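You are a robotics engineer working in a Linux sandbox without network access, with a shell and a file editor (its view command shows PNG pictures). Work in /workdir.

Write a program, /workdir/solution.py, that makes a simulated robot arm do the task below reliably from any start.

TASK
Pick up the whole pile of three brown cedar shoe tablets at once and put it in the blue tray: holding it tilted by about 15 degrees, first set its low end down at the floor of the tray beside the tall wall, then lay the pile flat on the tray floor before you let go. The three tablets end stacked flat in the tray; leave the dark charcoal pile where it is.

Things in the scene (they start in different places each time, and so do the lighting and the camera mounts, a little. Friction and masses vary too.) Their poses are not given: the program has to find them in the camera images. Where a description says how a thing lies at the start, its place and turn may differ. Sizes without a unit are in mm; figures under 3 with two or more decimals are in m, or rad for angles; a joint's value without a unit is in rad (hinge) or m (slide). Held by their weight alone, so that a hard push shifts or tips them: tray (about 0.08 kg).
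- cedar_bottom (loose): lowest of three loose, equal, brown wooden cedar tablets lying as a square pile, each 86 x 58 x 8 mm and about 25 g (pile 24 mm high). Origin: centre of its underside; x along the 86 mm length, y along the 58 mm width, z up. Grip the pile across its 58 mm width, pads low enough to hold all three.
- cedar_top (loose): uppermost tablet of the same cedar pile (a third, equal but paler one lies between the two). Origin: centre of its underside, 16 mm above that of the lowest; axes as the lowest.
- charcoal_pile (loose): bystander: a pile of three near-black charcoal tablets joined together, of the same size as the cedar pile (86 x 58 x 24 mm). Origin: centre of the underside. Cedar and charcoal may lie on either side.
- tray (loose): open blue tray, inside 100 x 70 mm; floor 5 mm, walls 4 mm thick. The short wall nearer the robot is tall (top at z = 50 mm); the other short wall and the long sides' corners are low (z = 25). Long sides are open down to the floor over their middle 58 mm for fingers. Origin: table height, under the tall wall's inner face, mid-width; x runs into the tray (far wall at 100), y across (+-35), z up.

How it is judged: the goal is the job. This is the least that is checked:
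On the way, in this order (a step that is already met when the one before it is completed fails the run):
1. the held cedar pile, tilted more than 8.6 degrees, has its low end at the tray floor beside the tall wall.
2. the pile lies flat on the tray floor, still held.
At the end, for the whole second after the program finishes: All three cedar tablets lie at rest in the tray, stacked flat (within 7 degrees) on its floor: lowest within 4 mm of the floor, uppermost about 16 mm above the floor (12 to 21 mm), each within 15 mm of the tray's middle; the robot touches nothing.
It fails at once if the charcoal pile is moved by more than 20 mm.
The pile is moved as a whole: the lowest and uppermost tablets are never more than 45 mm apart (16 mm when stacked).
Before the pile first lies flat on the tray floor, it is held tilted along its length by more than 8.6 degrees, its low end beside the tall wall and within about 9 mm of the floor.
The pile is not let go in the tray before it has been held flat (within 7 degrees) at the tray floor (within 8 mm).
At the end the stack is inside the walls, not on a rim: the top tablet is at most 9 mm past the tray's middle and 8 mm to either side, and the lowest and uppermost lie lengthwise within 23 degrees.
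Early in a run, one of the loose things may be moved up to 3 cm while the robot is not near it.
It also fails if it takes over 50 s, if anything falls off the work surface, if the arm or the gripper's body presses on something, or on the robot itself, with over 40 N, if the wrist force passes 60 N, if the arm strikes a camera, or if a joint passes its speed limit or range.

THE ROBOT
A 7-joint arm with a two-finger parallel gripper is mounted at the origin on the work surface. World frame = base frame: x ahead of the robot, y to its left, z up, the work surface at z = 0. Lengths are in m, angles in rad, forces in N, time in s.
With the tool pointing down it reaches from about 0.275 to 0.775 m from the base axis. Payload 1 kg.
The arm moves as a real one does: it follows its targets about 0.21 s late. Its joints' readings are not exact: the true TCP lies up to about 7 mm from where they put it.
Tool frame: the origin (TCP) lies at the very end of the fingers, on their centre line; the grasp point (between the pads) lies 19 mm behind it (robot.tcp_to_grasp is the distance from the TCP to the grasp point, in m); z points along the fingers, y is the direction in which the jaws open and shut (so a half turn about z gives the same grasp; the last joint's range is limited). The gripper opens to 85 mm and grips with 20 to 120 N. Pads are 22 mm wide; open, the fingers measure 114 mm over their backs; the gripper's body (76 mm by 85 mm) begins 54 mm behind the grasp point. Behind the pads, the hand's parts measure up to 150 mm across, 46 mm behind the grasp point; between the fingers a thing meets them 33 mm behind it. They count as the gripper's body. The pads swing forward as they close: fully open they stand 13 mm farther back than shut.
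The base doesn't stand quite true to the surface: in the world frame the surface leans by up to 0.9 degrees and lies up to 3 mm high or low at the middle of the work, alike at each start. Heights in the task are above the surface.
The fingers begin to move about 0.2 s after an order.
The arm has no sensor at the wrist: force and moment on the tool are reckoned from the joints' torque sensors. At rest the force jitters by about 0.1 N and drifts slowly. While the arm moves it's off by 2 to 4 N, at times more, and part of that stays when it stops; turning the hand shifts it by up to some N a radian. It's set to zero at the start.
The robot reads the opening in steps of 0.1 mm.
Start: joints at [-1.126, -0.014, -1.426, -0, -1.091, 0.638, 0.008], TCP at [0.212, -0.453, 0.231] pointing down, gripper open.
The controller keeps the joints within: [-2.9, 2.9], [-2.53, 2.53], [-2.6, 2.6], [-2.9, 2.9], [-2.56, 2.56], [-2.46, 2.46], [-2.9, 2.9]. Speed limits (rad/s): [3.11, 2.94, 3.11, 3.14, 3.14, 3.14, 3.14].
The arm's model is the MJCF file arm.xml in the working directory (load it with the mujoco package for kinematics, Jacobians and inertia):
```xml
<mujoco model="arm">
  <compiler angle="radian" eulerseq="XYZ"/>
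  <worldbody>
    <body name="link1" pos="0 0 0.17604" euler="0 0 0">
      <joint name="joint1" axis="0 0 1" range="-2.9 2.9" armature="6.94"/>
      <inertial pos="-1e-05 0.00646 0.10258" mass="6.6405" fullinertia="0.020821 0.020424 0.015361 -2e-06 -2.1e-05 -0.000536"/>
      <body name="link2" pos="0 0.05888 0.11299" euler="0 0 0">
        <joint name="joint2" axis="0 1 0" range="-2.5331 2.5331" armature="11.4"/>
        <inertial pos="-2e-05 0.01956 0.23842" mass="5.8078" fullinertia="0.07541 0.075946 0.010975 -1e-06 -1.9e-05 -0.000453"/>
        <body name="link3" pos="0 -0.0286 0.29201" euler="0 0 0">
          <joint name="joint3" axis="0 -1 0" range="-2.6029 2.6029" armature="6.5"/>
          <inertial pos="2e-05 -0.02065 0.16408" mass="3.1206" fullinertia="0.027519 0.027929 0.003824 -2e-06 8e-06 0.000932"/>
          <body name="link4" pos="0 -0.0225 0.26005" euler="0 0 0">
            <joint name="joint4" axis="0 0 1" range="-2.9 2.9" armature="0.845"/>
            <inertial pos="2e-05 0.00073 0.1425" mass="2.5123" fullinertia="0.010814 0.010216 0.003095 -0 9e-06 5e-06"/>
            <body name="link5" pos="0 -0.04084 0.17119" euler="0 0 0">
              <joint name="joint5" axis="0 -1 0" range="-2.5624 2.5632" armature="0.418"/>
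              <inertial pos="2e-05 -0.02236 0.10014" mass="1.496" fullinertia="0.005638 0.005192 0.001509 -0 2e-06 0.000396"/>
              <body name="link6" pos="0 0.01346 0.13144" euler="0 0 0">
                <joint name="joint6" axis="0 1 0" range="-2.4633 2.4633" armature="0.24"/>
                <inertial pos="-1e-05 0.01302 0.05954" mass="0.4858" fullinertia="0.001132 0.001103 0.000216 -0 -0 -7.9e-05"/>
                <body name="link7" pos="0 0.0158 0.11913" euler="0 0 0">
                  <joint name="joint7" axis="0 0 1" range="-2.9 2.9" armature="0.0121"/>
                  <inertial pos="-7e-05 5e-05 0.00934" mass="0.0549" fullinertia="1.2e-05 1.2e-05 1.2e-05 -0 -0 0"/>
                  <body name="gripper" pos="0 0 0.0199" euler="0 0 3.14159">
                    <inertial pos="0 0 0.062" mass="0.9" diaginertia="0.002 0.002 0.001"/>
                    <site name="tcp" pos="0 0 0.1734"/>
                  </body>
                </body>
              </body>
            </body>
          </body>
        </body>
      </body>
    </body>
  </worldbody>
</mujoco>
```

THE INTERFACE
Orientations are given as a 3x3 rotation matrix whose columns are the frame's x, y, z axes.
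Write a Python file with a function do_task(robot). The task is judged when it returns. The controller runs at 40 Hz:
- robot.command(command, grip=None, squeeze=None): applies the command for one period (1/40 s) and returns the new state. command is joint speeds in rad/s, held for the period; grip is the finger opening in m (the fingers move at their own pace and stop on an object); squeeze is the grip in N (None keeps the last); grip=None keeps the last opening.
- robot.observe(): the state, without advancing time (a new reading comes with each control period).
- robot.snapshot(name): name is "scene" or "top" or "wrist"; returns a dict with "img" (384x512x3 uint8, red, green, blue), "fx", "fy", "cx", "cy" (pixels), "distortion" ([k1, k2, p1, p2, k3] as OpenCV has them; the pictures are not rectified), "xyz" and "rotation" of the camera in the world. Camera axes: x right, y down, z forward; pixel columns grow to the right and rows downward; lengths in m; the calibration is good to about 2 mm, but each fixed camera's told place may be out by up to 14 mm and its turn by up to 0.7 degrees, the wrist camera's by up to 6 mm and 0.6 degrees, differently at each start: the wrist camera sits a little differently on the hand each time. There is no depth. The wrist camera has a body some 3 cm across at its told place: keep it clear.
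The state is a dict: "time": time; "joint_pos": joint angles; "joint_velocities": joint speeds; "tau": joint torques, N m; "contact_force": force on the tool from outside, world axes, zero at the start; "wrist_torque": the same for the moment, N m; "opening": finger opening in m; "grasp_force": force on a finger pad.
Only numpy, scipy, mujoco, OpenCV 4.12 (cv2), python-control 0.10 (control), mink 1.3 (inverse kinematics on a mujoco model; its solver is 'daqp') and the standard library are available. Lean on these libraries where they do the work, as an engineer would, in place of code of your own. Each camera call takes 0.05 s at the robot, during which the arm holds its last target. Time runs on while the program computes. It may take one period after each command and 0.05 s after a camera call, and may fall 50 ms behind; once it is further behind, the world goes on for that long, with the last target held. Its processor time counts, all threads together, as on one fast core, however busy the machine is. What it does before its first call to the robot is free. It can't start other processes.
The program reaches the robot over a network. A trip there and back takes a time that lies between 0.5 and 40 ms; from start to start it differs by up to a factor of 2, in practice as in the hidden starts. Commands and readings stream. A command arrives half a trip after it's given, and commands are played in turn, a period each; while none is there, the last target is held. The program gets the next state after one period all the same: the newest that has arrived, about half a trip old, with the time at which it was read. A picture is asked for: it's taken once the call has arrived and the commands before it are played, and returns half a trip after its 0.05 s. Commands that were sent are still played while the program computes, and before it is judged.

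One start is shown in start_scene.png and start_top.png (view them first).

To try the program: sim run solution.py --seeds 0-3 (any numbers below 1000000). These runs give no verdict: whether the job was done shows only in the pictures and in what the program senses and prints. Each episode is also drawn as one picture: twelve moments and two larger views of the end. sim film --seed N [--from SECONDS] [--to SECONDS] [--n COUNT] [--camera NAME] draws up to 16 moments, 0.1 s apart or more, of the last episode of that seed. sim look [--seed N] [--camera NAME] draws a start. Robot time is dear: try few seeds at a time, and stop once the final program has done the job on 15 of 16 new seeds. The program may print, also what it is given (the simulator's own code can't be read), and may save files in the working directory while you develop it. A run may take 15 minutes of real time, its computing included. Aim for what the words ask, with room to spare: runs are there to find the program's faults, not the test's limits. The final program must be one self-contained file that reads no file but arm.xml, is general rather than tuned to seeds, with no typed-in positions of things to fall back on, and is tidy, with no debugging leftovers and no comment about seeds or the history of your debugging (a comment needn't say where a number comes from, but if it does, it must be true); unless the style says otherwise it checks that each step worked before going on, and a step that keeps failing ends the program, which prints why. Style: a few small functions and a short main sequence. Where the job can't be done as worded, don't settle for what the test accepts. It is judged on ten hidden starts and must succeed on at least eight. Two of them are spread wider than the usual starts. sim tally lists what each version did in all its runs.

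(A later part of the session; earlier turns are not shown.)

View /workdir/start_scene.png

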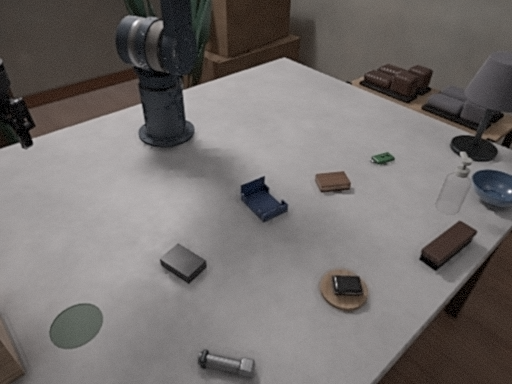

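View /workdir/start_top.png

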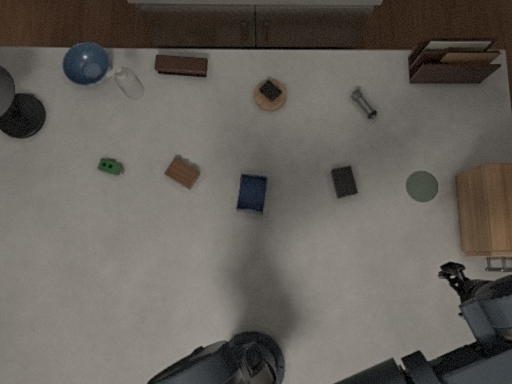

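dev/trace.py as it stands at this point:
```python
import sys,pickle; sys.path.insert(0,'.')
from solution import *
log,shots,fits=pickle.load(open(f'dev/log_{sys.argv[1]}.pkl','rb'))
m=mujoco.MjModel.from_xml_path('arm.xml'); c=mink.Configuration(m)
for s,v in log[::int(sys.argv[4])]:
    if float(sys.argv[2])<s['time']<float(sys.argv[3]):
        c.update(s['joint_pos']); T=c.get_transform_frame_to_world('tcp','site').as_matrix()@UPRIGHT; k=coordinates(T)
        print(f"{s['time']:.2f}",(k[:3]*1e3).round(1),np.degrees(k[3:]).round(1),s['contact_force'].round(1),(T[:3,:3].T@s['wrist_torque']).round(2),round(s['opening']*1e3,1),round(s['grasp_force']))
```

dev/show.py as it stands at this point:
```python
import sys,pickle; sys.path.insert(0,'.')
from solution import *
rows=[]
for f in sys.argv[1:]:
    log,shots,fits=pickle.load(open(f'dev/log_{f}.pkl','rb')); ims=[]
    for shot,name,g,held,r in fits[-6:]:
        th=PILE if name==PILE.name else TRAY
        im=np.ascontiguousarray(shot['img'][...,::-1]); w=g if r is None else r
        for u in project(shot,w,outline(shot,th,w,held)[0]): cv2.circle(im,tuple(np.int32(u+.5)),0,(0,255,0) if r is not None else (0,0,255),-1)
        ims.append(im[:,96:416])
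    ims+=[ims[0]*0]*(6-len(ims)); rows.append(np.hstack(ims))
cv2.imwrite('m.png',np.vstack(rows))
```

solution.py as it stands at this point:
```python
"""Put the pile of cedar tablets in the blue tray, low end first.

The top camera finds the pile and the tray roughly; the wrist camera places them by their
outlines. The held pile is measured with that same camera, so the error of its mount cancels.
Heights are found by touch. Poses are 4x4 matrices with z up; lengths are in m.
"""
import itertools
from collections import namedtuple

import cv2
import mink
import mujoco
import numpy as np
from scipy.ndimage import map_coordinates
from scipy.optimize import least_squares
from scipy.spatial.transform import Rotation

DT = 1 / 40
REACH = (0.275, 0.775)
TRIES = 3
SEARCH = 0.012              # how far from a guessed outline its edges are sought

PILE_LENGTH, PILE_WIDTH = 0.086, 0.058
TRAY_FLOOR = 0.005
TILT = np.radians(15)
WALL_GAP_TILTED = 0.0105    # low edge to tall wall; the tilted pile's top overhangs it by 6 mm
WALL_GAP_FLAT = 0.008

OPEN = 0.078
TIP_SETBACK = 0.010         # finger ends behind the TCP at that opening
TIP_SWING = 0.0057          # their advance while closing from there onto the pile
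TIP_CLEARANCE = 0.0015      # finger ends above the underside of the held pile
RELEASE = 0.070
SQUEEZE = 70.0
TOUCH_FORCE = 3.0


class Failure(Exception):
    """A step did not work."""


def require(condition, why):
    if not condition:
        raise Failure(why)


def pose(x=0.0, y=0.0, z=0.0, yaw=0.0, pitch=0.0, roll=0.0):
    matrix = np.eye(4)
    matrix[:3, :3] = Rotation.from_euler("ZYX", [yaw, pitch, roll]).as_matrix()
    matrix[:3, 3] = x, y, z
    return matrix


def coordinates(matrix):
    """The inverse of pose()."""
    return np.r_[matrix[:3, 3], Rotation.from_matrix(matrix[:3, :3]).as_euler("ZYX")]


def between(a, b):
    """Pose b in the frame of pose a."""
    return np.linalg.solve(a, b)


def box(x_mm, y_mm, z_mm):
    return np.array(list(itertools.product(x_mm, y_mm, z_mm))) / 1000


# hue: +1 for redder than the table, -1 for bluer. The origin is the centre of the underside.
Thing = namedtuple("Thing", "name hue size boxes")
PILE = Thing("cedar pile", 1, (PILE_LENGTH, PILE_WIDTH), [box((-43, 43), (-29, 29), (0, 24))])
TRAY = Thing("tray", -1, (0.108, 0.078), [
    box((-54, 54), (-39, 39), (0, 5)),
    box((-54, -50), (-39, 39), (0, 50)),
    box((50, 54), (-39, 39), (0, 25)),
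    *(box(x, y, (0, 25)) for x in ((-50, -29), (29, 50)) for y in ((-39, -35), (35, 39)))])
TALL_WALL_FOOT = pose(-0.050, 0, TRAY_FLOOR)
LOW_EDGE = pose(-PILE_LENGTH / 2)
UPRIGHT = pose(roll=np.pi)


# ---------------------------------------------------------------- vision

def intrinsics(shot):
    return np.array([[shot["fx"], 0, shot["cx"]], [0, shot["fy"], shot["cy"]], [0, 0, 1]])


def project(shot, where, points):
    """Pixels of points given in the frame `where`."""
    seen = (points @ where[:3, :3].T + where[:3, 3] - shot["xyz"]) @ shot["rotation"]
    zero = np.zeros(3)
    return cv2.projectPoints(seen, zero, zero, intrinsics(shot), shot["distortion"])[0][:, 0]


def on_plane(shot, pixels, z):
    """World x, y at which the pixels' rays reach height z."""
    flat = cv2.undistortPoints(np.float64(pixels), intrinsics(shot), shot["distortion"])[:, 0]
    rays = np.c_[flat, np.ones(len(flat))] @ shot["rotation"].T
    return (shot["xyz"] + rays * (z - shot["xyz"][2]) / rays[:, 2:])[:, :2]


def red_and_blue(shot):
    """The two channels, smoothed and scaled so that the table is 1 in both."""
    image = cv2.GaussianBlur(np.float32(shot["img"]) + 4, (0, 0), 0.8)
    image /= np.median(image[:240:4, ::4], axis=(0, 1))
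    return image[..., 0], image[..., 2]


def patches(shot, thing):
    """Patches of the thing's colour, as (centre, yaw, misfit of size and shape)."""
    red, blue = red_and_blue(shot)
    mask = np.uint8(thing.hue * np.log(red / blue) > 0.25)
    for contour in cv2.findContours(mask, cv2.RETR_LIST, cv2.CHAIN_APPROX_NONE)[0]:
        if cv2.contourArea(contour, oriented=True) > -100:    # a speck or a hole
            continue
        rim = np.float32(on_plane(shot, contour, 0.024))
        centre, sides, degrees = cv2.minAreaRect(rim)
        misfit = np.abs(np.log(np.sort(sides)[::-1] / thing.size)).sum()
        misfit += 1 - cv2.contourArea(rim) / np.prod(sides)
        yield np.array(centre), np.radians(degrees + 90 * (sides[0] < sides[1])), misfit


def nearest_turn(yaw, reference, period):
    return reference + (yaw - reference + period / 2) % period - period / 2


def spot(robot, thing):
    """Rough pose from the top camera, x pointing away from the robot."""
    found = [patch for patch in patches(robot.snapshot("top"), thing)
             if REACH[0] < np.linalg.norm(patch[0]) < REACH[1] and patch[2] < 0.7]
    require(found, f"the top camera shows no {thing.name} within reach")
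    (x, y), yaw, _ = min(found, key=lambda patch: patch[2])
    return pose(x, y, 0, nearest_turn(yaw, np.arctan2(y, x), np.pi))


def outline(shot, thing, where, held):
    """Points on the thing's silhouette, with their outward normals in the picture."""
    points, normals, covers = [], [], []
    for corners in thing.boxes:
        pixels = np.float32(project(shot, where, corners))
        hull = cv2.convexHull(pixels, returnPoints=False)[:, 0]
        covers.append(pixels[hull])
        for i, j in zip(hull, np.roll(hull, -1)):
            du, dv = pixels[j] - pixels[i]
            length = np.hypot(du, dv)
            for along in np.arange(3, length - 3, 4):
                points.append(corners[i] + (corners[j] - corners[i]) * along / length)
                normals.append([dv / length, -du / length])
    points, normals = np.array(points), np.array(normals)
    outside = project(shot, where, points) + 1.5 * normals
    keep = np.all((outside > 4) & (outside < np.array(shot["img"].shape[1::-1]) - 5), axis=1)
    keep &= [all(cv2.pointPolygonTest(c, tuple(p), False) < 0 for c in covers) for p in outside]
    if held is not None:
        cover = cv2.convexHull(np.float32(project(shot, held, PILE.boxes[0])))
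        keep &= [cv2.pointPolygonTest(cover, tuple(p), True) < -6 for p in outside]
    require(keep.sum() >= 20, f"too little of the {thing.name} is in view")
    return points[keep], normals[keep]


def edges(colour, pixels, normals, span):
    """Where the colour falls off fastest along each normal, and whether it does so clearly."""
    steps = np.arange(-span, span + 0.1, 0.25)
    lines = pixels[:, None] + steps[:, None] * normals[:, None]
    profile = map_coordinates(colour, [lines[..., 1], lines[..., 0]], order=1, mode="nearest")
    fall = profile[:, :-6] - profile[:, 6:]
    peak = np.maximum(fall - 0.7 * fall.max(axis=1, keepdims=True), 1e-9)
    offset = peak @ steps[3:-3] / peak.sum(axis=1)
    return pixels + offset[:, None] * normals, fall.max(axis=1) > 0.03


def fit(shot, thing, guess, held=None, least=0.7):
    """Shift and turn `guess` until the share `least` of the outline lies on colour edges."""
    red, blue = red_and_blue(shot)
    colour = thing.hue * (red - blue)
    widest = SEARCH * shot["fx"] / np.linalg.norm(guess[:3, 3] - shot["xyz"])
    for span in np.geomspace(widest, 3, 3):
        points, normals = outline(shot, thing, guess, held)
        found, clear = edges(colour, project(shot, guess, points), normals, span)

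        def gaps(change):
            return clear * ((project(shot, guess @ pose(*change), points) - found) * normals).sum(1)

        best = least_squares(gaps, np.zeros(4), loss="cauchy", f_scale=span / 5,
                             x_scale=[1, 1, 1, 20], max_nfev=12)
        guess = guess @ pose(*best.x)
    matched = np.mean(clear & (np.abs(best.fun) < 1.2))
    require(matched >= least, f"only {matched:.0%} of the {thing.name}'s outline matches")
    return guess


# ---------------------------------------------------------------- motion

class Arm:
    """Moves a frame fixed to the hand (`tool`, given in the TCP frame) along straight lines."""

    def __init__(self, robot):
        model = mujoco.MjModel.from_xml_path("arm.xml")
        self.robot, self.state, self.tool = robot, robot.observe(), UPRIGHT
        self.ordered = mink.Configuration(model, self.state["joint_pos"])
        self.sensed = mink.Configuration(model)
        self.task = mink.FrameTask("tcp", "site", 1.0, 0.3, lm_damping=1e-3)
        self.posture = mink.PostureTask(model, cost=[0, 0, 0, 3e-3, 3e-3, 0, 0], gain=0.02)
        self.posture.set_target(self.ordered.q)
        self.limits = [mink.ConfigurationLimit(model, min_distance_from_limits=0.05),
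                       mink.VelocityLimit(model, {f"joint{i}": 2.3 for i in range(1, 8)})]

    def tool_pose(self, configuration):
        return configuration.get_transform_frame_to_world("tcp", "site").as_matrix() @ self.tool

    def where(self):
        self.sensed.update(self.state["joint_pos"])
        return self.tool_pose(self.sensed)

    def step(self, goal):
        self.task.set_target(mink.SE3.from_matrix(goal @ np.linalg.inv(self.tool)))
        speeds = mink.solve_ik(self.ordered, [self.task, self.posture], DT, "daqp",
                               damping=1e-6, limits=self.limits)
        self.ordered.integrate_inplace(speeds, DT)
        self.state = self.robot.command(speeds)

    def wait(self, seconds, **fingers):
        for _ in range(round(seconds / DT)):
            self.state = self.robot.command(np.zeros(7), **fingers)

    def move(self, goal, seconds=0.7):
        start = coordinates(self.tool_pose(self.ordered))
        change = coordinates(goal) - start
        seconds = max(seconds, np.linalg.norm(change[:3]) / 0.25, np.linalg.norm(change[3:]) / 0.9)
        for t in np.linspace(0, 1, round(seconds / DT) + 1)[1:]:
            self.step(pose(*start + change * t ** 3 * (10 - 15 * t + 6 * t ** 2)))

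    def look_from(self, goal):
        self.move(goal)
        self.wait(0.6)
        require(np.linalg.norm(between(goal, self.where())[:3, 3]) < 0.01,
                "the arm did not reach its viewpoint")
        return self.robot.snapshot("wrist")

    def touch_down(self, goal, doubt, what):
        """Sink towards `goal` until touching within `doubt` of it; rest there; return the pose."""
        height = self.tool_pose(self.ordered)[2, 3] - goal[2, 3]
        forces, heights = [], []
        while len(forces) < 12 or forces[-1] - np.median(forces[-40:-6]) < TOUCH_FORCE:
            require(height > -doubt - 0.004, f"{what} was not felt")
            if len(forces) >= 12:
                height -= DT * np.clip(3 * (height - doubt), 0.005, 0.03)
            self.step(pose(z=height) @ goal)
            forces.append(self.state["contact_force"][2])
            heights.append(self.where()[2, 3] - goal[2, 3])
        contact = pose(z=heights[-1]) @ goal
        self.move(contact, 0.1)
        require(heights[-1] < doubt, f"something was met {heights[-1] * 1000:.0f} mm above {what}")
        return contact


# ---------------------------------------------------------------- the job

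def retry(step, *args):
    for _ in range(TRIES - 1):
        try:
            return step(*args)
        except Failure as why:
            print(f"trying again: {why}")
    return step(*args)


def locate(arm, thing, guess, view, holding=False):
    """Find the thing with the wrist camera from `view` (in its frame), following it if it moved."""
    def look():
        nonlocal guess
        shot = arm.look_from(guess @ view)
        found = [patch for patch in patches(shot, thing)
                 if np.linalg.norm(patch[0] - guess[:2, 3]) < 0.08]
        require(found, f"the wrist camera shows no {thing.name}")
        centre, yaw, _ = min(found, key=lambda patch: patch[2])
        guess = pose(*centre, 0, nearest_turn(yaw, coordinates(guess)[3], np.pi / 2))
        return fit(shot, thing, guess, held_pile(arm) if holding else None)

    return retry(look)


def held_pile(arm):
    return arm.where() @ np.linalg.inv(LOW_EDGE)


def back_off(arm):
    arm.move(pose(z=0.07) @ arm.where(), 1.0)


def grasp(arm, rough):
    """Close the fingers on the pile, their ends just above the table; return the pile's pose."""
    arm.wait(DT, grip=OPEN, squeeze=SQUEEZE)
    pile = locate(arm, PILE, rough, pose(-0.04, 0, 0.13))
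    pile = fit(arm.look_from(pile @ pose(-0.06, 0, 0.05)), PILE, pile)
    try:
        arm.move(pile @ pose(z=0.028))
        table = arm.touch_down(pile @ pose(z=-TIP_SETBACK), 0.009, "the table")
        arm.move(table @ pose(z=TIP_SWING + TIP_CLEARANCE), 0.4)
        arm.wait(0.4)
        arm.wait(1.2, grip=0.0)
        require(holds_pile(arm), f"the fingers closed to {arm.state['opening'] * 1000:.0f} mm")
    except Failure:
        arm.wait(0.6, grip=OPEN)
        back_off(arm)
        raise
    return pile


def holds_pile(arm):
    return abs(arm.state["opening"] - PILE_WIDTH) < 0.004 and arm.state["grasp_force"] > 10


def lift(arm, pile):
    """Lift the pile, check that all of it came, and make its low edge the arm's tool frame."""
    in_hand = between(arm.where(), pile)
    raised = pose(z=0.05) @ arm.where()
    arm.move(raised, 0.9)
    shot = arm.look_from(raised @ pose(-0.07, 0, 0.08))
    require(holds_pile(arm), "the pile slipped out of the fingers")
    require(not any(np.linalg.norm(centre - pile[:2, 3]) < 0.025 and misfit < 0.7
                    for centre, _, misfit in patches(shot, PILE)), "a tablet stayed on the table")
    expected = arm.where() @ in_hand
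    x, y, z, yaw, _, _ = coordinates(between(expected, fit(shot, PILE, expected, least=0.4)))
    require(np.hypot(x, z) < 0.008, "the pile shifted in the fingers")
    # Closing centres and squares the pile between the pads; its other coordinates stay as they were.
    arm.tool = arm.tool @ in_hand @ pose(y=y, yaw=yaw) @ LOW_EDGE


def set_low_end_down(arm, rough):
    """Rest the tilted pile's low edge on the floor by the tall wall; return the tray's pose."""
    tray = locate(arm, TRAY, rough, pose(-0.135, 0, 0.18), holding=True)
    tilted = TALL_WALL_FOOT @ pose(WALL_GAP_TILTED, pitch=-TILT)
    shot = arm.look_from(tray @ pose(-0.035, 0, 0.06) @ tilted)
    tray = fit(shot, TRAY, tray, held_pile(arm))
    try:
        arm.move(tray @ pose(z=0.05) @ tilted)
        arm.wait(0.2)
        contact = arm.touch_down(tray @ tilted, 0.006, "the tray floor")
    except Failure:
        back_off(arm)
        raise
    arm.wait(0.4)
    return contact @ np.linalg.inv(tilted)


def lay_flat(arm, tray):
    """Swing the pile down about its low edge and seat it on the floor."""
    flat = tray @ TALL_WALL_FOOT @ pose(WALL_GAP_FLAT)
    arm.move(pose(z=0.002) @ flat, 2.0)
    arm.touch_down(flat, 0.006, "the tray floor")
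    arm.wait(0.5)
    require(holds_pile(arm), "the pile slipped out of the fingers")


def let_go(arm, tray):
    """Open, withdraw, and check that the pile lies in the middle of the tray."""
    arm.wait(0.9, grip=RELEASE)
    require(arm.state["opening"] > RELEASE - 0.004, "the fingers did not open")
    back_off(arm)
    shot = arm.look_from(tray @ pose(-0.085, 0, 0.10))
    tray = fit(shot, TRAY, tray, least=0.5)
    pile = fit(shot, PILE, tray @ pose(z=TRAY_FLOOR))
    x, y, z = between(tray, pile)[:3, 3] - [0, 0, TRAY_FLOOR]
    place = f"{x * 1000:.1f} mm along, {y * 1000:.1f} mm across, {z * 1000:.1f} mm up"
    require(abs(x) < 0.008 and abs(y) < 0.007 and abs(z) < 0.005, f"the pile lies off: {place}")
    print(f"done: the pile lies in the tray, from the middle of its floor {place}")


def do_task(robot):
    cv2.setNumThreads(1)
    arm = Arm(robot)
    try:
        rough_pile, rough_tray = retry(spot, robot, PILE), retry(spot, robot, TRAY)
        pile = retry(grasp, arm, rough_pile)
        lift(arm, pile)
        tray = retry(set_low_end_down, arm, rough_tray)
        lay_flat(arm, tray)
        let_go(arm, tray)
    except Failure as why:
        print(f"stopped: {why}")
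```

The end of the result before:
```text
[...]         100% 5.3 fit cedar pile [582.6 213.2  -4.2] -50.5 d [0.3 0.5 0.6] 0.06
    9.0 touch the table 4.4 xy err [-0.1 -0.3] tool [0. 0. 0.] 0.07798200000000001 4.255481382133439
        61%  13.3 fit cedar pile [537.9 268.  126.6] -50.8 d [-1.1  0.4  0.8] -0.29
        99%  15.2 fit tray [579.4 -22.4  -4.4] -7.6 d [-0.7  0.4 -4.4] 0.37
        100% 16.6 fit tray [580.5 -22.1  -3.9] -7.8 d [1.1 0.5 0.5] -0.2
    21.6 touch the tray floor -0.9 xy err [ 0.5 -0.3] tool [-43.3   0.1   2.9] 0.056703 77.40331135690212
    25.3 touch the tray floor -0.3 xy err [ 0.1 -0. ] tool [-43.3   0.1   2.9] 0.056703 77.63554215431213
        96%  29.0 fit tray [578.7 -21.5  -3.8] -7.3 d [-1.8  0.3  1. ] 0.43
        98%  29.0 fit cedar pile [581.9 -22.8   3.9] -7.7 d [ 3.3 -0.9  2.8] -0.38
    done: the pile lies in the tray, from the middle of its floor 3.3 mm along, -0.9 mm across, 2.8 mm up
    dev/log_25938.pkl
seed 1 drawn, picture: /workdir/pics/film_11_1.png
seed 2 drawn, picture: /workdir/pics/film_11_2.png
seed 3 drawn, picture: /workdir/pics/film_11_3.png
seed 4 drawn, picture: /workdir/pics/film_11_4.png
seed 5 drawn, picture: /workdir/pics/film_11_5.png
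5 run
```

```bash
cd /workdir; python dev/show.py 24789 25938 26353; python dev/trace.py 25938 21 26.5 4; echo; python dev/trace.py 26353 20 24.8 4
```

View /workdir/m.png

```text
21.08 [582.6 -22.4  16.2] [ -7.5 -15.1   0. ] [-1.8 -3.2 -0.9] [-1.05  0.62  0.62] 56.7 77
21.18 [582.6 -22.4  15.8] [ -7.5 -15.1   0. ] [-1.8 -3.4 -0.5] [-1.04  0.64  0.63] 56.7 77
21.28 [582.7 -22.4  15.3] [ -7.5 -15.1   0. ] [-1.2 -3.3 -0. ] [-0.92  0.48  0.49] 56.7 77
21.38 [582.7 -22.4  14.8] [ -7.5 -15.1   0. ] [-1.3 -2.7 -0.3] [-0.79  0.53  0.46] 56.7 77
21.48 [582.7 -22.4  14.4] [ -7.5 -15.1   0. ] [-1.4 -2.4  2.1] [-0.61  0.54  0.39] 56.7 77
21.58 [582.8 -22.4  14.1] [ -7.5 -15.1   0. ] [-2.2 -2.9  4.9] [-0.77  0.66  0.47] 56.7 77
21.68 [582.9 -22.3  14. ] [ -7.5 -15.1   0. ] [-1.6 -3.4  5.7] [-0.88  0.53  0.48] 56.7 77
21.78 [582.9 -22.2  14. ] [ -7.5 -15.1   0. ] [-1.5 -3.2  5.5] [-0.86  0.5   0.47] 56.7 77
21.88 [582.9 -22.2  14. ] [ -7.5 -15.1   0. ] [-1.4 -3.2  5.4] [-0.86  0.48  0.48] 56.7 77
21.98 [582.9 -22.2  14. ] [ -7.5 -15.1   0. ] [-1.3 -3.3  5.3] [-0.86  0.49  0.48] 56.7 77
22.08 [582.9 -22.2  14. ] [ -7.5 -15.1   0. ] [-1.3 -3.2  5.3] [-0.86  0.48  0.47] 56.7 77
22.18 [582.9 -22.2  14. ] [ -7.5 -15.1   0. ] [-1.3 -3.2  5.3] [-0.87  0.49  0.48] 56.7 77
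22.28 [582.9 -22.2  14. ] [ -7.5 -15.1   0. ] [-0.8 -3.1  5.3] [-0.83  0.38  0.46] 56.7 77
22.38 [582.8 -22.2  13.9] [ -7.5 -15.1   0. ] [ 0.1 -2.7  8. ] [-0.69  0.17  0.39] 56.7 78
22.48 [582.9 -22.2  13.6] [ -7.5 -15.   -0. ] [-1.  -2.7  9.2] [-0.71  0.5   0.58] 56.7 78
22.58 [582.9 -22.2  13.3] [ -7.4 -14.5  -0.1] [-1.8 -1.5  7.1] [-0.49  0.79  0.66] 56.7 78
22.68 [582.8 -22.3  12.9] [ -7.3 -13.9  -0.2] [-0.9 -1.7  6.9] [-0.46  0.51  0.49] 56.7 78
22.78 [582.6 -21.9  12.2] [ -7.2 -13.   -0.3] [-1.5 -2.4  7.4] [-0.43  0.73  0.54] 56.7 78
22.88 [582.5 -21.7  11.5] [ -7.2 -11.9  -0.3] [-1.  -3.3  5. ] [-1.01  0.45  0.61] 56.7 77
22.98 [582.5 -21.6  10.6] [ -7.2 -10.7  -0.3] [-0.8 -2.6  4.7] [-0.78  0.43  0.52] 56.7 77
23.08 [582.2 -21.6   9.6] [-7.2 -9.4 -0.2] [-1.3 -2.4  4.2] [-0.72  0.61  0.58] 56.7 77
23.18 [581.8 -21.5   8.7] [-7.2 -8.  -0.2] [-1.3 -3.4  2.9] [-0.99  0.51  0.62] 56.7 77
23.28 [581.4 -21.4   7.9] [-7.3 -6.4 -0.1] [-2.7 -1.3 -0.1] [-0.37  0.92  0.58] 56.7 77
23.38 [581.8 -21.8   7.3] [-7.4 -5.1 -0. ] [-2.  -3.   0.7] [-0.72  0.7   0.6 ] 56.7 77
23.48 [582.3 -22.1   7.1] [-7.4 -3.9 -0. ] [-1.6 -2.3  0.2] [-0.58  0.56  0.48] 56.7 77
23.58 [582.6 -22.2   6.9] [-7.5 -2.9  0. ] [-1.9 -2.7 -0.6] [-0.88  0.52  0.59] 56.7 77
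23.68 [582.6 -22.2   6.5] [-7.5 -2.   0.1] [-2.2 -3.2 -0.6] [-1.03  0.59  0.68] 56.7 77
23.78 [582.6 -22.1   6.2] [-7.5 -1.2  0.1] [-0.9 -3.5 -0.7] [-1.08  0.17  0.48] 56.7 77
23.88 [582.5 -22.1   5.9] [-7.5 -0.7  0.1] [-1.2 -3.5 -0.8] [-1.14  0.24  0.54] 56.7 77
23.98 [582.4 -22.1   5.8] [-7.5 -0.4  0.1] [-1.3 -3.2 -1.2] [-1.1   0.21  0.52] 56.7 77
24.08 [582.3 -22.    5.7] [-7.5 -0.2  0.1] [-1.7 -3.6 -0.9] [-1.2   0.35  0.63] 56.7 77
24.18 [582.2 -22.    5.7] [-7.5 -0.1  0.1] [-1.8 -3.6 -0.2] [-1.08  0.45  0.64] 56.7 77
24.28 [582.2 -22.    5.8] [-7.5 -0.1  0.1] [-1.7 -3.8 -0.5] [-1.23  0.39  0.66] 56.7 77
24.38 [582.2 -22.    5.8] [-7.5 -0.1  0.1] [-1.8 -3.6 -0.6] [-1.16  0.42  0.65] 56.7 77
24.48 [582.1 -22.    5.6] [-7.5 -0.1  0.1] [-2.  -3.4 -0.5] [-1.11  0.5   0.69] 56.7 77
24.58 [582.  -22.    5.3] [-7.5 -0.1  0.1] [-1.8 -3.3 -1.4] [-1.17  0.33  0.6 ] 56.7 77
24.68 [581.7 -22.    4.8] [-7.5 -0.   0.1] [-1.2 -3.4 -0.6] [-1.08  0.25  0.53] 56.7 77
24.78 [581.5 -22.    4.4] [-7.5  0.   0.1] [-1.1 -2.8 -1.1] [-0.96  0.18  0.44] 56.7 77
24.88 [581.3 -22.    3.9] [-7.5  0.1  0.1] [-0.7 -3.3 -1.4] [-1.14  0.01  0.42] 56.7 77
24.98 [581.4 -22.    3.5] [-7.5  0.1  0.1] [-1.  -3.1 -1.4] [-1.12  0.1   0.47] 56.7 77
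25.08 [581.7 -22.    3.1] [-7.5  0.   0.1] [-0.3 -3.  -1.1] [-1.   -0.08  0.32] 56.7 77
25.18 [581.9 -22.    2.7] [-7.5 -0.   0.1] [-0.9 -3.3  5.9] [-0.84  0.08  0.33] 56.7 77
25.28 [582.  -22.    2.7] [-7.5 -0.   0.1] [-1.7 -3.4  7.3] [-0.85  0.28  0.41] 56.7 78
25.38 [582.  -22.    2.7] [-7.5 -0.   0.1] [-1.7 -3.3  7.2] [-0.84  0.29  0.41] 56.7 78
25.48 [581.9 -22.    2.7] [-7.5 -0.   0.1] [-1.7 -3.3  7.3] [-0.83  0.3   0.41] 56.7 78
25.58 [582.  -22.    2.7] [-7.5 -0.   0.1] [-1.8 -3.3  7.3] [-0.84  0.31  0.41] 56.7 78
25.68 [582.  -22.    2.7] [-7.5 -0.   0.1] [-1.8 -3.3  7.3] [-0.83  0.31  0.41] 56.7 78
25.78 [582.  -22.    2.7] [-7.5 -0.   0.1] [-1.8 -3.3  7.3] [-0.83  0.31  0.41] 56.7 78
25.88 [582.  -22.    2.7] [-7.5 -0.   0.1] [-1.8 -3.3  7.3] [-0.83  0.31  0.42] 56.7 78
25.98 [581.9 -22.    2.6] [-7.5 -0.   0.1] [-1.  -3.2 -0.8] [-1.03  0.01  0.36] 59.2 0
26.08 [582.  -22.    2.6] [-7.5 -0.   0.1] [-0.7 -2.8  0.1] [-0.9   0.11  0.38] 69.9 0
26.18 [582.2 -22.    2.7] [-7.5 -0.1  0.1] [-0.4 -3.2  0.3] [-0.95  0.05  0.39] 70.0 0
26.28 [582.3 -22.    2.7] [-7.5 -0.1  0.1] [-0.5 -3.  -0.2] [-0.97  0.02  0.37] 70.0 0
26.38 [582.3 -22.    2.7] [-7.5 -0.1  0.1] [-0.2 -2.8 -0. ] [-0.88 -0.03  0.3 ] 70.0 0
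26.48 [582.4 -22.    2.7] [-7.5 -0.1  0.1] [-0.3 -2.8 -0. ] [-0.88 -0.03  0.31] 70.0 0

20.08 [579.5  35.1  14.1] [-13.9 -15.2  -0. ] [-0.4  0.8 -1.5] [ 0.02  0.18 -0.06] 56.7 77
20.18 [579.5  35.1  13.6] [-13.9 -15.2  -0. ] [-0.8  1.  -1.3] [-0.    0.16 -0.09] 56.7 77
20.28 [579.6  35.1  13.2] [-13.9 -15.2  -0. ] [-0.6  0.9 -1.3] [-0.01  0.17 -0.07] 56.7 77
20.38 [579.6  35.1  12.7] [-13.9 -15.2  -0. ] [-0.5  1.  -1.4] [ 0.01  0.18 -0.06] 56.7 77
20.48 [579.7  35.1  12.3] [-13.9 -15.2  -0. ] [-0.5  1.   2.4] [-0.06  0.24 -0.02] 56.7 77
20.58 [579.7  35.1  12.1] [-13.9 -15.2  -0. ] [-1.2  0.8  5.5] [-0.07  0.3  -0.01] 56.7 78
20.68 [579.7  35.1  12.1] [-13.9 -15.2  -0. ] [-0.8  0.9  5.6] [-0.04  0.23 -0.03] 56.7 78
20.78 [579.7  35.1  12.1] [-13.9 -15.2  -0. ] [-0.6  1.   5.6] [-0.02  0.19 -0.03] 56.7 78
20.88 [579.7  35.1  12.1] [-13.9 -15.2  -0. ] [-0.5  1.   5.7] [-0.01  0.17 -0.04] 56.7 78
20.98 [579.7  35.1  12.1] [-13.9 -15.2  -0. ] [-0.5  1.   5.7] [-0.01  0.16 -0.03] 56.7 78
21.08 [579.7  35.1  12.1] [-13.9 -15.2  -0. ] [-0.4  1.1  5.7] [-0.    0.16 -0.03] 56.7 78
21.18 [579.7  35.1  12.1] [-13.9 -15.2  -0. ] [-0.3  1.1  5.8] [ 0.    0.13 -0.03] 56.7 78
21.28 [579.7  35.1  12.1] [-13.9 -15.2  -0. ] [-0.2  1.2  5.7] [ 0.02  0.09 -0.03] 56.7 78
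21.38 [579.7  35.1  11.9] [-13.9 -15.2  -0.1] [0.2 0.9 8.6] [ 0.02  0.06 -0.02] 56.7 78
21.48 [579.8  35.   11.8] [-13.7 -15.   -0.2] [-0.2  1.2  8.5] [ 0.07  0.13 -0.06] 56.7 78
21.58 [579.8  35.2  11.5] [-13.6 -14.5  -0.3] [ 0.5 -0.5  7.9] [-0.2  -0.08 -0.02] 56.7 78
21.68 [579.8  35.3  11.1] [-13.6 -13.8  -0.3] [ 0.7 -0.3  9. ] [-0.24 -0.07  0.02] 56.7 78
21.78 [579.9  35.3  10.5] [-13.6 -12.9  -0.3] [ 1.1 -0.3  8.4] [-0.13 -0.08  0.02] 56.7 78
21.88 [580.   35.3   9.9] [-13.6 -11.9  -0.3] [ 1.2 -1.5  8. ] [ 0.02 -0.08  0.04] 56.7 78
21.98 [580.1  35.3   9.1] [-13.6 -10.7  -0.3] [ 1.2 -0.2  8.1] [ 0.01 -0.09 -0.01] 56.7 78
22.08 [580.2  35.3   8.3] [-13.6  -9.4  -0.3] [2.  0.5 8.1] [ 0.06 -0.06  0.03] 56.7 78
22.18 [580.3  35.3   7.5] [-13.7  -8.   -0.3] [0.8 2.4 9.4] [-0.06 -0.08 -0.09] 56.7 78
22.28 [580.3  35.3   6.6] [-13.7  -6.7  -0.3] [ 2.   1.5 10. ] [ 0.01 -0.03  0.01] 56.7 78
22.38 [580.3  35.3   5.8] [-13.7  -5.4  -0.3] [2.4 0.7 9.8] [0.09 0.02 0.04] 56.7 78
22.48 [580.3  35.3   5.1] [-13.7  -4.2  -0.2] [ 0.8 -0.1  9.9] [ 0.14 -0.01 -0.05] 56.7 78
22.58 [580.3  35.3   4.4] [-13.7  -3.1  -0.2] [ 1.2 -0.4  9.6] [ 0.23  0.01 -0.02] 56.7 78
22.68 [580.3  35.3   3.9] [-13.7  -2.3  -0.2] [ 1.5  1.1 10.9] [ 0.09  0.03 -0.04] 56.7 78
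22.78 [580.2  35.3   3.4] [-13.7  -1.6  -0.2] [ 1.5  1.2 11.7] [ 0.07  0.05 -0.05] 56.7 78
22.88 [580.2  35.3   3.2] [-13.7  -1.1  -0.2] [ 2.   1.2 11.7] [ 0.09  0.06 -0.01] 56.7 78
22.98 [580.2  35.4   3.1] [-13.7  -0.8  -0.2] [ 1.4  1.4 13.3] [ 0.07  0.05 -0.01] 56.7 78
23.08 [580.1  35.4   3.1] [-13.7  -0.7  -0.2] [ 1.   1.2 13.7] [ 0.02 -0.03 -0.03] 56.7 78
23.18 [580.1  35.4   3.1] [-13.7  -0.6  -0.2] [ 1.1  1.1 13.5] [ 0.03 -0.11 -0.05] 56.7 78
23.28 [580.1  35.4   3.1] [-13.7  -0.6  -0.2] [ 1.3  1.1 13.3] [ 0.02 -0.17 -0.07] 56.7 78
23.38 [580.1  35.4   3.1] [-13.7  -0.6  -0.2] [ 1.3  1.2 13.6] [ 0.02 -0.19 -0.08] 56.7 78
23.48 [580.1  35.4   3.1] [-13.7  -0.6  -0.2] [ 0.5  0.9 16.2] [-0.   -0.07 -0.08] 56.7 79
23.58 [580.1  35.4   3.1] [-13.7  -0.6  -0.2] [-0.7  1.  19.3] [-0.05  0.1  -0.07] 56.7 79
23.68 [580.1  35.4   3.1] [-13.7  -0.6  -0.2] [-0.4  1.1 18. ] [-0.02  0.07 -0.07] 56.7 79
23.78 [580.1  35.4   3.1] [-13.7  -0.6  -0.2] [-0.1  1.  17.7] [-0.01 -0.01 -0.07] 56.7 79
23.88 [580.1  35.4   3.1] [-13.7  -0.6  -0.2] [ 0.3  1.  17.7] [ 0.   -0.05 -0.07] 56.7 79
23.98 [580.1  35.4   3.1] [-13.7  -0.6  -0.2] [ 0.3  1.1 17.6] [ 0.01 -0.06 -0.07] 56.7 79
24.08 [580.1  35.4   3.1] [-13.7  -0.6  -0.2] [ 0.4  1.1 17.6] [-0.   -0.07 -0.06] 56.7 79
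24.18 [580.1  35.4   3.1] [-13.7  -0.6  -0.2] [ 0.5  1.2 17.6] [ 0.   -0.08 -0.07] 56.7 79
24.28 [580.1  35.4   3.1] [-13.7  -0.6  -0.2] [ 0.4  1.1 17.5] [-0.   -0.07 -0.06] 56.7 79
24.38 [579.3  35.3   2.4] [-13.7  -0.5  -0.3] [-0.3  0.5  0.1] [-0.1   0.04 -0.  ] 66.1 0
24.48 [578.4  35.7   1.8] [-13.7  -0.3  -0.2] [ 0.1  1.  -0.1] [-0.03  0.01 -0.01] 70.0 0
24.58 [577.9  35.4   1.7] [-13.8  -0.2  -0.1] [0.4 0.6 0.6] [-0.08  0.02  0.01] 70.0 0
24.68 [577.7  35.1   1.7] [-13.9  -0.1  -0.1] [0.6 0.2 0.4] [-0.06  0.04  0.04] 70.0 0
24.78 [578.2  35.    2.2] [-13.9  -0.1  -0.1] [-0.4  0.4  0.5] [-0.05 -0.01 -0.04] 70.0 0
```

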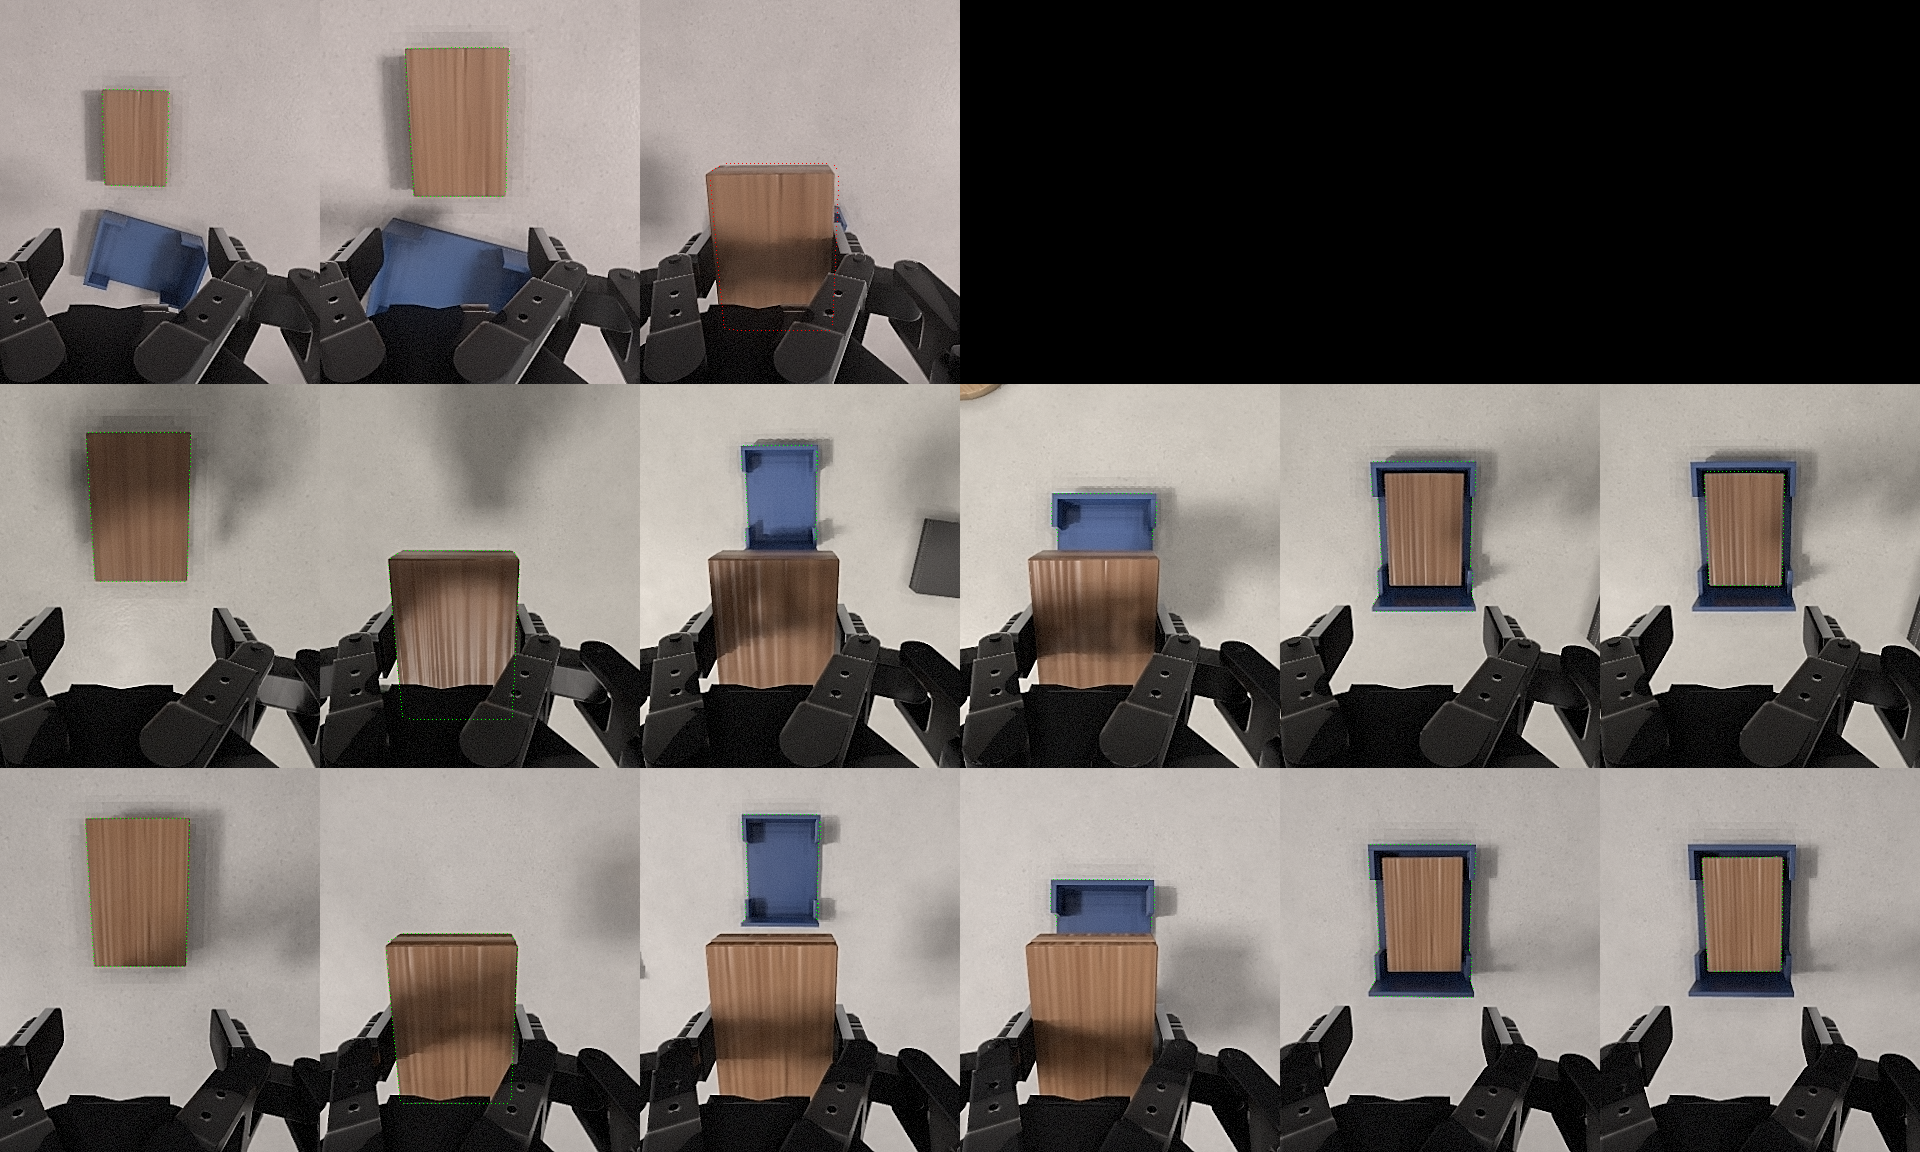

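```bash
cd /workdir; python - <<'E'
s=open('solution.py').read()
def r(a,b):
    global s
    assert s.count(a)==1,a
    s=s.replace(a,b)
r('''def box(x_mm''','''def placed(where, points):
    return points @ where[:3, :3].T + where[:3, 3]


def box(x_mm''')
r('''LOW_EDGE = ''','''UNDER_HAND = box((-60, 0), (-45, 45), (0, 24))    # the half of the held pile that is hard to see
LOW_EDGE = ''')
r('''def project(shot, where, points):
    """Pixels of points given in the frame `where`."""
    seen = (points @ where[:3, :3].T + where[:3, 3] - shot["xyz"]) @ shot["rotation"]
''','''def project(shot, points):
    seen = (points - shot["xyz"]) @ shot["rotation"]
''')
r('''def outline(shot, thing, where, held):
    """Points on the thing's silhouette, with their outward normals in the picture."""''','''def outline(shot, thing, where, screen):
    """Silhouette points not behind the corners `screen`, and their outward normals in the picture."""''')
r("project(shot, where, corners)","project(shot, placed(where, corners))")
r("project(shot, where, points) + 1.5","project(shot, placed(where, points)) + 1.5")
r('''    if held is not None:
        cover = cv2.convexHull(np.float32(project(shot, held, PILE.boxes[0])))''','''    if screen is not None:
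        cover = cv2.convexHull(np.float32(project(shot, screen)))''')
r('''def fit(shot, thing, guess, held=None, least=0.7):
    """Shift and turn `guess` until the share `least` of the outline lies on colour edges."""''','''def fit(shot, thing, guess, screen=None, least=0.6):
    """Shift and turn `guess` onto the colour edges; the share `least` of its outline must match."""''')
r("outline(shot, thing, guess, held)","outline(shot, thing, guess, screen)")
r("project(shot, guess, points), normals","project(shot, placed(guess, points)), normals")
r('''            return clear * ((project(shot, guess @ pose(*change), points) - found) * normals).sum(1)
''','''            pixels = project(shot, placed(guess @ pose(*change), points))
            return clear * np.sum((pixels - found) * normals, axis=1)
''')
r('''        forces, heights = [], []
''','''        forces = []
''')
r('''            heights.append(self.where()[2, 3] - goal[2, 3])
        contact = pose(z=heights[-1]) @ goal
        self.move(contact, 0.1)
        require(heights[-1] < doubt, f"something was met {heights[-1] * 1000:.0f} mm above {what}")
        return contact
''','''        height = self.where()[2, 3] - goal[2, 3]
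        self.move(pose(z=height + EASE) @ goal, 0.1)
        require(height < doubt, f"something was met {height * 1000:.0f} mm above {what}")
        return pose(z=height) @ goal
''')
r('''TOUCH_FORCE = 3.0
''','''TOUCH_FORCE = 3.0
EASE = 0.0004               # rise after a touch, which takes most of the load off
''')
r('''    return arm.where() @ np.linalg.inv(LOW_EDGE)
''','''    """World corners of the pile in the hand."""
    return placed(arm.where() @ np.linalg.inv(LOW_EDGE), PILE.boxes[0])
''')
r("pose(-0.06, 0, 0.05)","pose(-0.06, 0, 0.065)")
r('''    try:
        arm.move(pile @ pose(z=0.028))
        table = arm.touch_down(pile @ pose(z=-TIP_SETBACK), 0.009,''','''    arm.move(pile @ pose(z=0.06))
    arm.move(pile @ pose(z=0.028), 0.6)
    try:
        table = arm.touch_down(pile @ pose(z=-TIP_SETBACK), 0.011,''')
r("arm.wait(1.2, grip=0.0)","arm.wait(0.9, grip=0.0)")
r("raised = pose(z=0.05) @","raised = pose(z=0.07) @")
r("raised @ pose(-0.07, 0, 0.08)","raised @ pose(-0.07, 0, 0.06)")
r("arm.move(raised, 0.9)","arm.move(raised, 1.0)")
r('''    x, y, z, yaw, _, _ = coordinates(between(expected, fit(shot, PILE, expected, least=0.4)))
''','''    seen = fit(shot, PILE, expected, placed(expected, UNDER_HAND), least=0.35)
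    x, y, z, yaw, _, _ = coordinates(between(expected, seen))
''')
r("pose(z=0.002) @ flat","pose(z=0.0035) @ flat")
r("flat, 0.006,","flat, 0.007,")
r("pose(-0.085, 0, 0.10)","pose(-0.07, 0, 0.10)")
r("fit(shot, TRAY, tray, least=0.5)","fit(shot, TRAY, tray)")
open('solution.py','w').write(s)
w=open('dev/wrap.py').read().replace('least=.7','least=.6'); open('dev/wrap.py','w').write(w)
w=open('dev/show.py').read().replace('project(shot,w,outline(shot,th,w,held)[0])','project(shot,placed(w,outline(shot,th,w,held)[0]))'); open('dev/show.py','w').write(w)
E
cat > dev/off.py <<'E'
import sys,pickle,glob; sys.path.insert(0,'.')
import solution as S
from solution import *
rng=np.random.default_rng(0); M=[]
def req(c,w):
    if 'matches' in w: M.append(int(w[5:].split('%')[0]))
S.require=req
for f in sorted(glob.glob('dev/log_*.pkl')):
    log,shots,fits=pickle.load(open(f,'rb'))
    print(f,[sorted(round(p[2],2) for p in patches(shots[0],t) if np.linalg.norm(p[0])<.85)[:2] for t in (PILE,TRAY)])
    for i,(shot,name,g,held,r) in enumerate(fits):
        th=PILE if name==PILE.name else TRAY
        if held is not None and held.shape==(4,4): held=placed(held,PILE.boxes[0])
        if i==2: held=placed(g,UNDER_HAND)
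        M.clear(); base=fit(shot,th,g,held); D=[]
        for k in range(12):
            p=rng.uniform(-1,1,4)*([.003,.008,.002,.02] if i==2 else [.005,.005,.006,.04])
            D.append(coordinates(between(base,fit(shot,th,base@pose(*p),held)))[:4])
        print('  ',i,name,M[0],min(M),(coordinates(between(g,base))[:4]*1e3).round(1),(np.abs(D).max(0)*1e3).round(1))
E
python dev/off.py
```

```text
dev/log_24520.pkl [[np.float64(0.13), np.float64(0.91)], [np.float64(0.11)]]
   0 cedar pile 100 100 [-0.3  0.3 -3.4 -1.4] [0. 0. 0. 0.]
   1 cedar pile 100 100 [ 0.7  0.2  0.8 -0.4] [0. 0. 0. 0.]
   2 cedar pile 78 78 [ -3.9   6.9   0.3 -22.6] [0.  0.  0.  0.2]
   3 tray 99 99 [ 0.4  0.9 -1.8 11. ] [0. 0. 0. 0.]
   4 tray 94 85 [ 0.4 -0.2 -0.6 -2. ] [0.  0.  0.1 0.5]
   5 tray 75 75 [-0.1  0.2  2.7  1.5] [0.  0.  0.  0.2]
   6 cedar pile 100 100 [ 1.7 -0.   0.1 -0.4] [0.  0.  0.  0.1]
dev/log_24789.pkl [[np.float64(0.18), np.float64(0.67)], [np.float64(0.14), np.float64(1.11)]]
   0 cedar pile 100 100 [-0.7  0.2 -7.   2.1] [0. 0. 0. 0.]
   1 cedar pile 100 100 [ 0.6  1.1 -0.1  0.7] [0. 0. 0. 0.]
   2 cedar pile 72 72 [-1.8  1.8  0.5 -4.7] [0.  0.  0.  0.3]
dev/log_25938.pkl [[np.float64(0.14), np.float64(0.82)], [np.float64(0.12), np.float64(0.91)]]
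   0 cedar pile 100 100 [-1.   0.1 -4.8  4.9] [0. 0. 0. 0.]
   1 cedar pile 100 100 [0.3 0.5 0.6 1.1] [0. 0. 0. 0.]
   2 cedar pile 100 100 [-1.2  0.5  0.6 -6.4] [0. 0. 0. 0.]
   3 tray 99 99 [-0.7  0.4 -4.4  6.4] [0. 0. 0. 0.]
   4 tray 100 100 [ 1.1  0.5  0.5 -3.5] [0. 0. 0. 0.]
   5 tray 96 96 [-1.8  0.3  1.   7.4] [0.  0.  0.  0.1]
   6 cedar pile 98 98 [ 3.3 -0.9  2.8 -6.6] [0.  0.  0.  0.2]
dev/log_26353.pkl [[np.float64(0.2), np.float64(0.91)], [np.float64(0.15)]]
   0 cedar pile 100 100 [-1.4  0.6 -4.3 -1.6] [0. 0. 0. 0.]
   1 cedar pile 100 100 [ 0.2  0.4  0.2 -1.2] [0. 0. 0. 0.]
   2 cedar pile 98 98 [ 0.1  0.2  0.8 -0.3] [0. 0. 0. 0.]
   3 tray 96 96 [ 2.  -1.5 -2.4 -2.2] [0. 0. 0. 0.]
   4 tray 100 100 [ 1.1  0.5 -1.4 -0. ] [0. 0. 0. 0.]
   5 tray 94 94 [-0.7  0.5  3.3 -1.3] [0. 0. 0. 0.]
   6 cedar pile 100 100 [ 1.9 -1.2  0.8  8.9] [0. 0. 0. 0.]
dev/log_27271.pkl [[np.float64(0.18), np.float64(0.75)], [np.float64(0.14), np.float64(0.73)]]
   0 cedar pile 100 100 [-1.1  0.6 -3.2  7. ] [0. 0. 0. 0.]
   1 cedar pile 100 100 [ 0.5 -1.1  1.   0.3] [0. 0. 0. 0.]
   2 cedar pile 97 97 [ 0.1 -1.9  0.8  9.9] [0. 0. 0. 0.]
   3 tray 100 100 [ 1.7  1.7 -0.8  2.7] [0. 0. 0. 0.]
   4 tray 98 98 [ 0.3 -1.  -0.9 -1.3] [0. 0. 0. 0.]
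   5 tray 95 95 [-0.1  0.6  2.6  1.2] [0. 0. 0. 0.]
   6 cedar pile 99 99 [-0.2 -0.2  0.2 -2. ] [0. 0. 0. 0.]
dev/log_27563.pkl [[np.float64(0.1), np.float64(1.01)], [np.float64(0.08), np.float64(0.46)]]
   0 cedar pile 100 100 [-0.7  0.5 -0.6  5.6] [0. 0. 0. 0.]
   1 cedar pile 100 100 [ 0.6 -0.  -0.1  0.8] [0. 0. 0. 0.]
   2 cedar pile 100 100 [-1.1  1.8  0.7  0.5] [0. 0. 0. 0.]
   3 tray 98 98 [ 1.7 -0.5 -0.5 -1.8] [0.  0.  0.  0.2]
   4 tray 98 98 [ 0.2 -0.5  0.3  1. ] [0. 0. 0. 0.]
   5 tray 98 98 [ 0.3 -0.1  2.   1.4] [0. 0. 0. 0.]
   6 cedar pile 100 100 [-0.8  0.5  0.7 -2.8] [0.  0.  0.  0.1]
```

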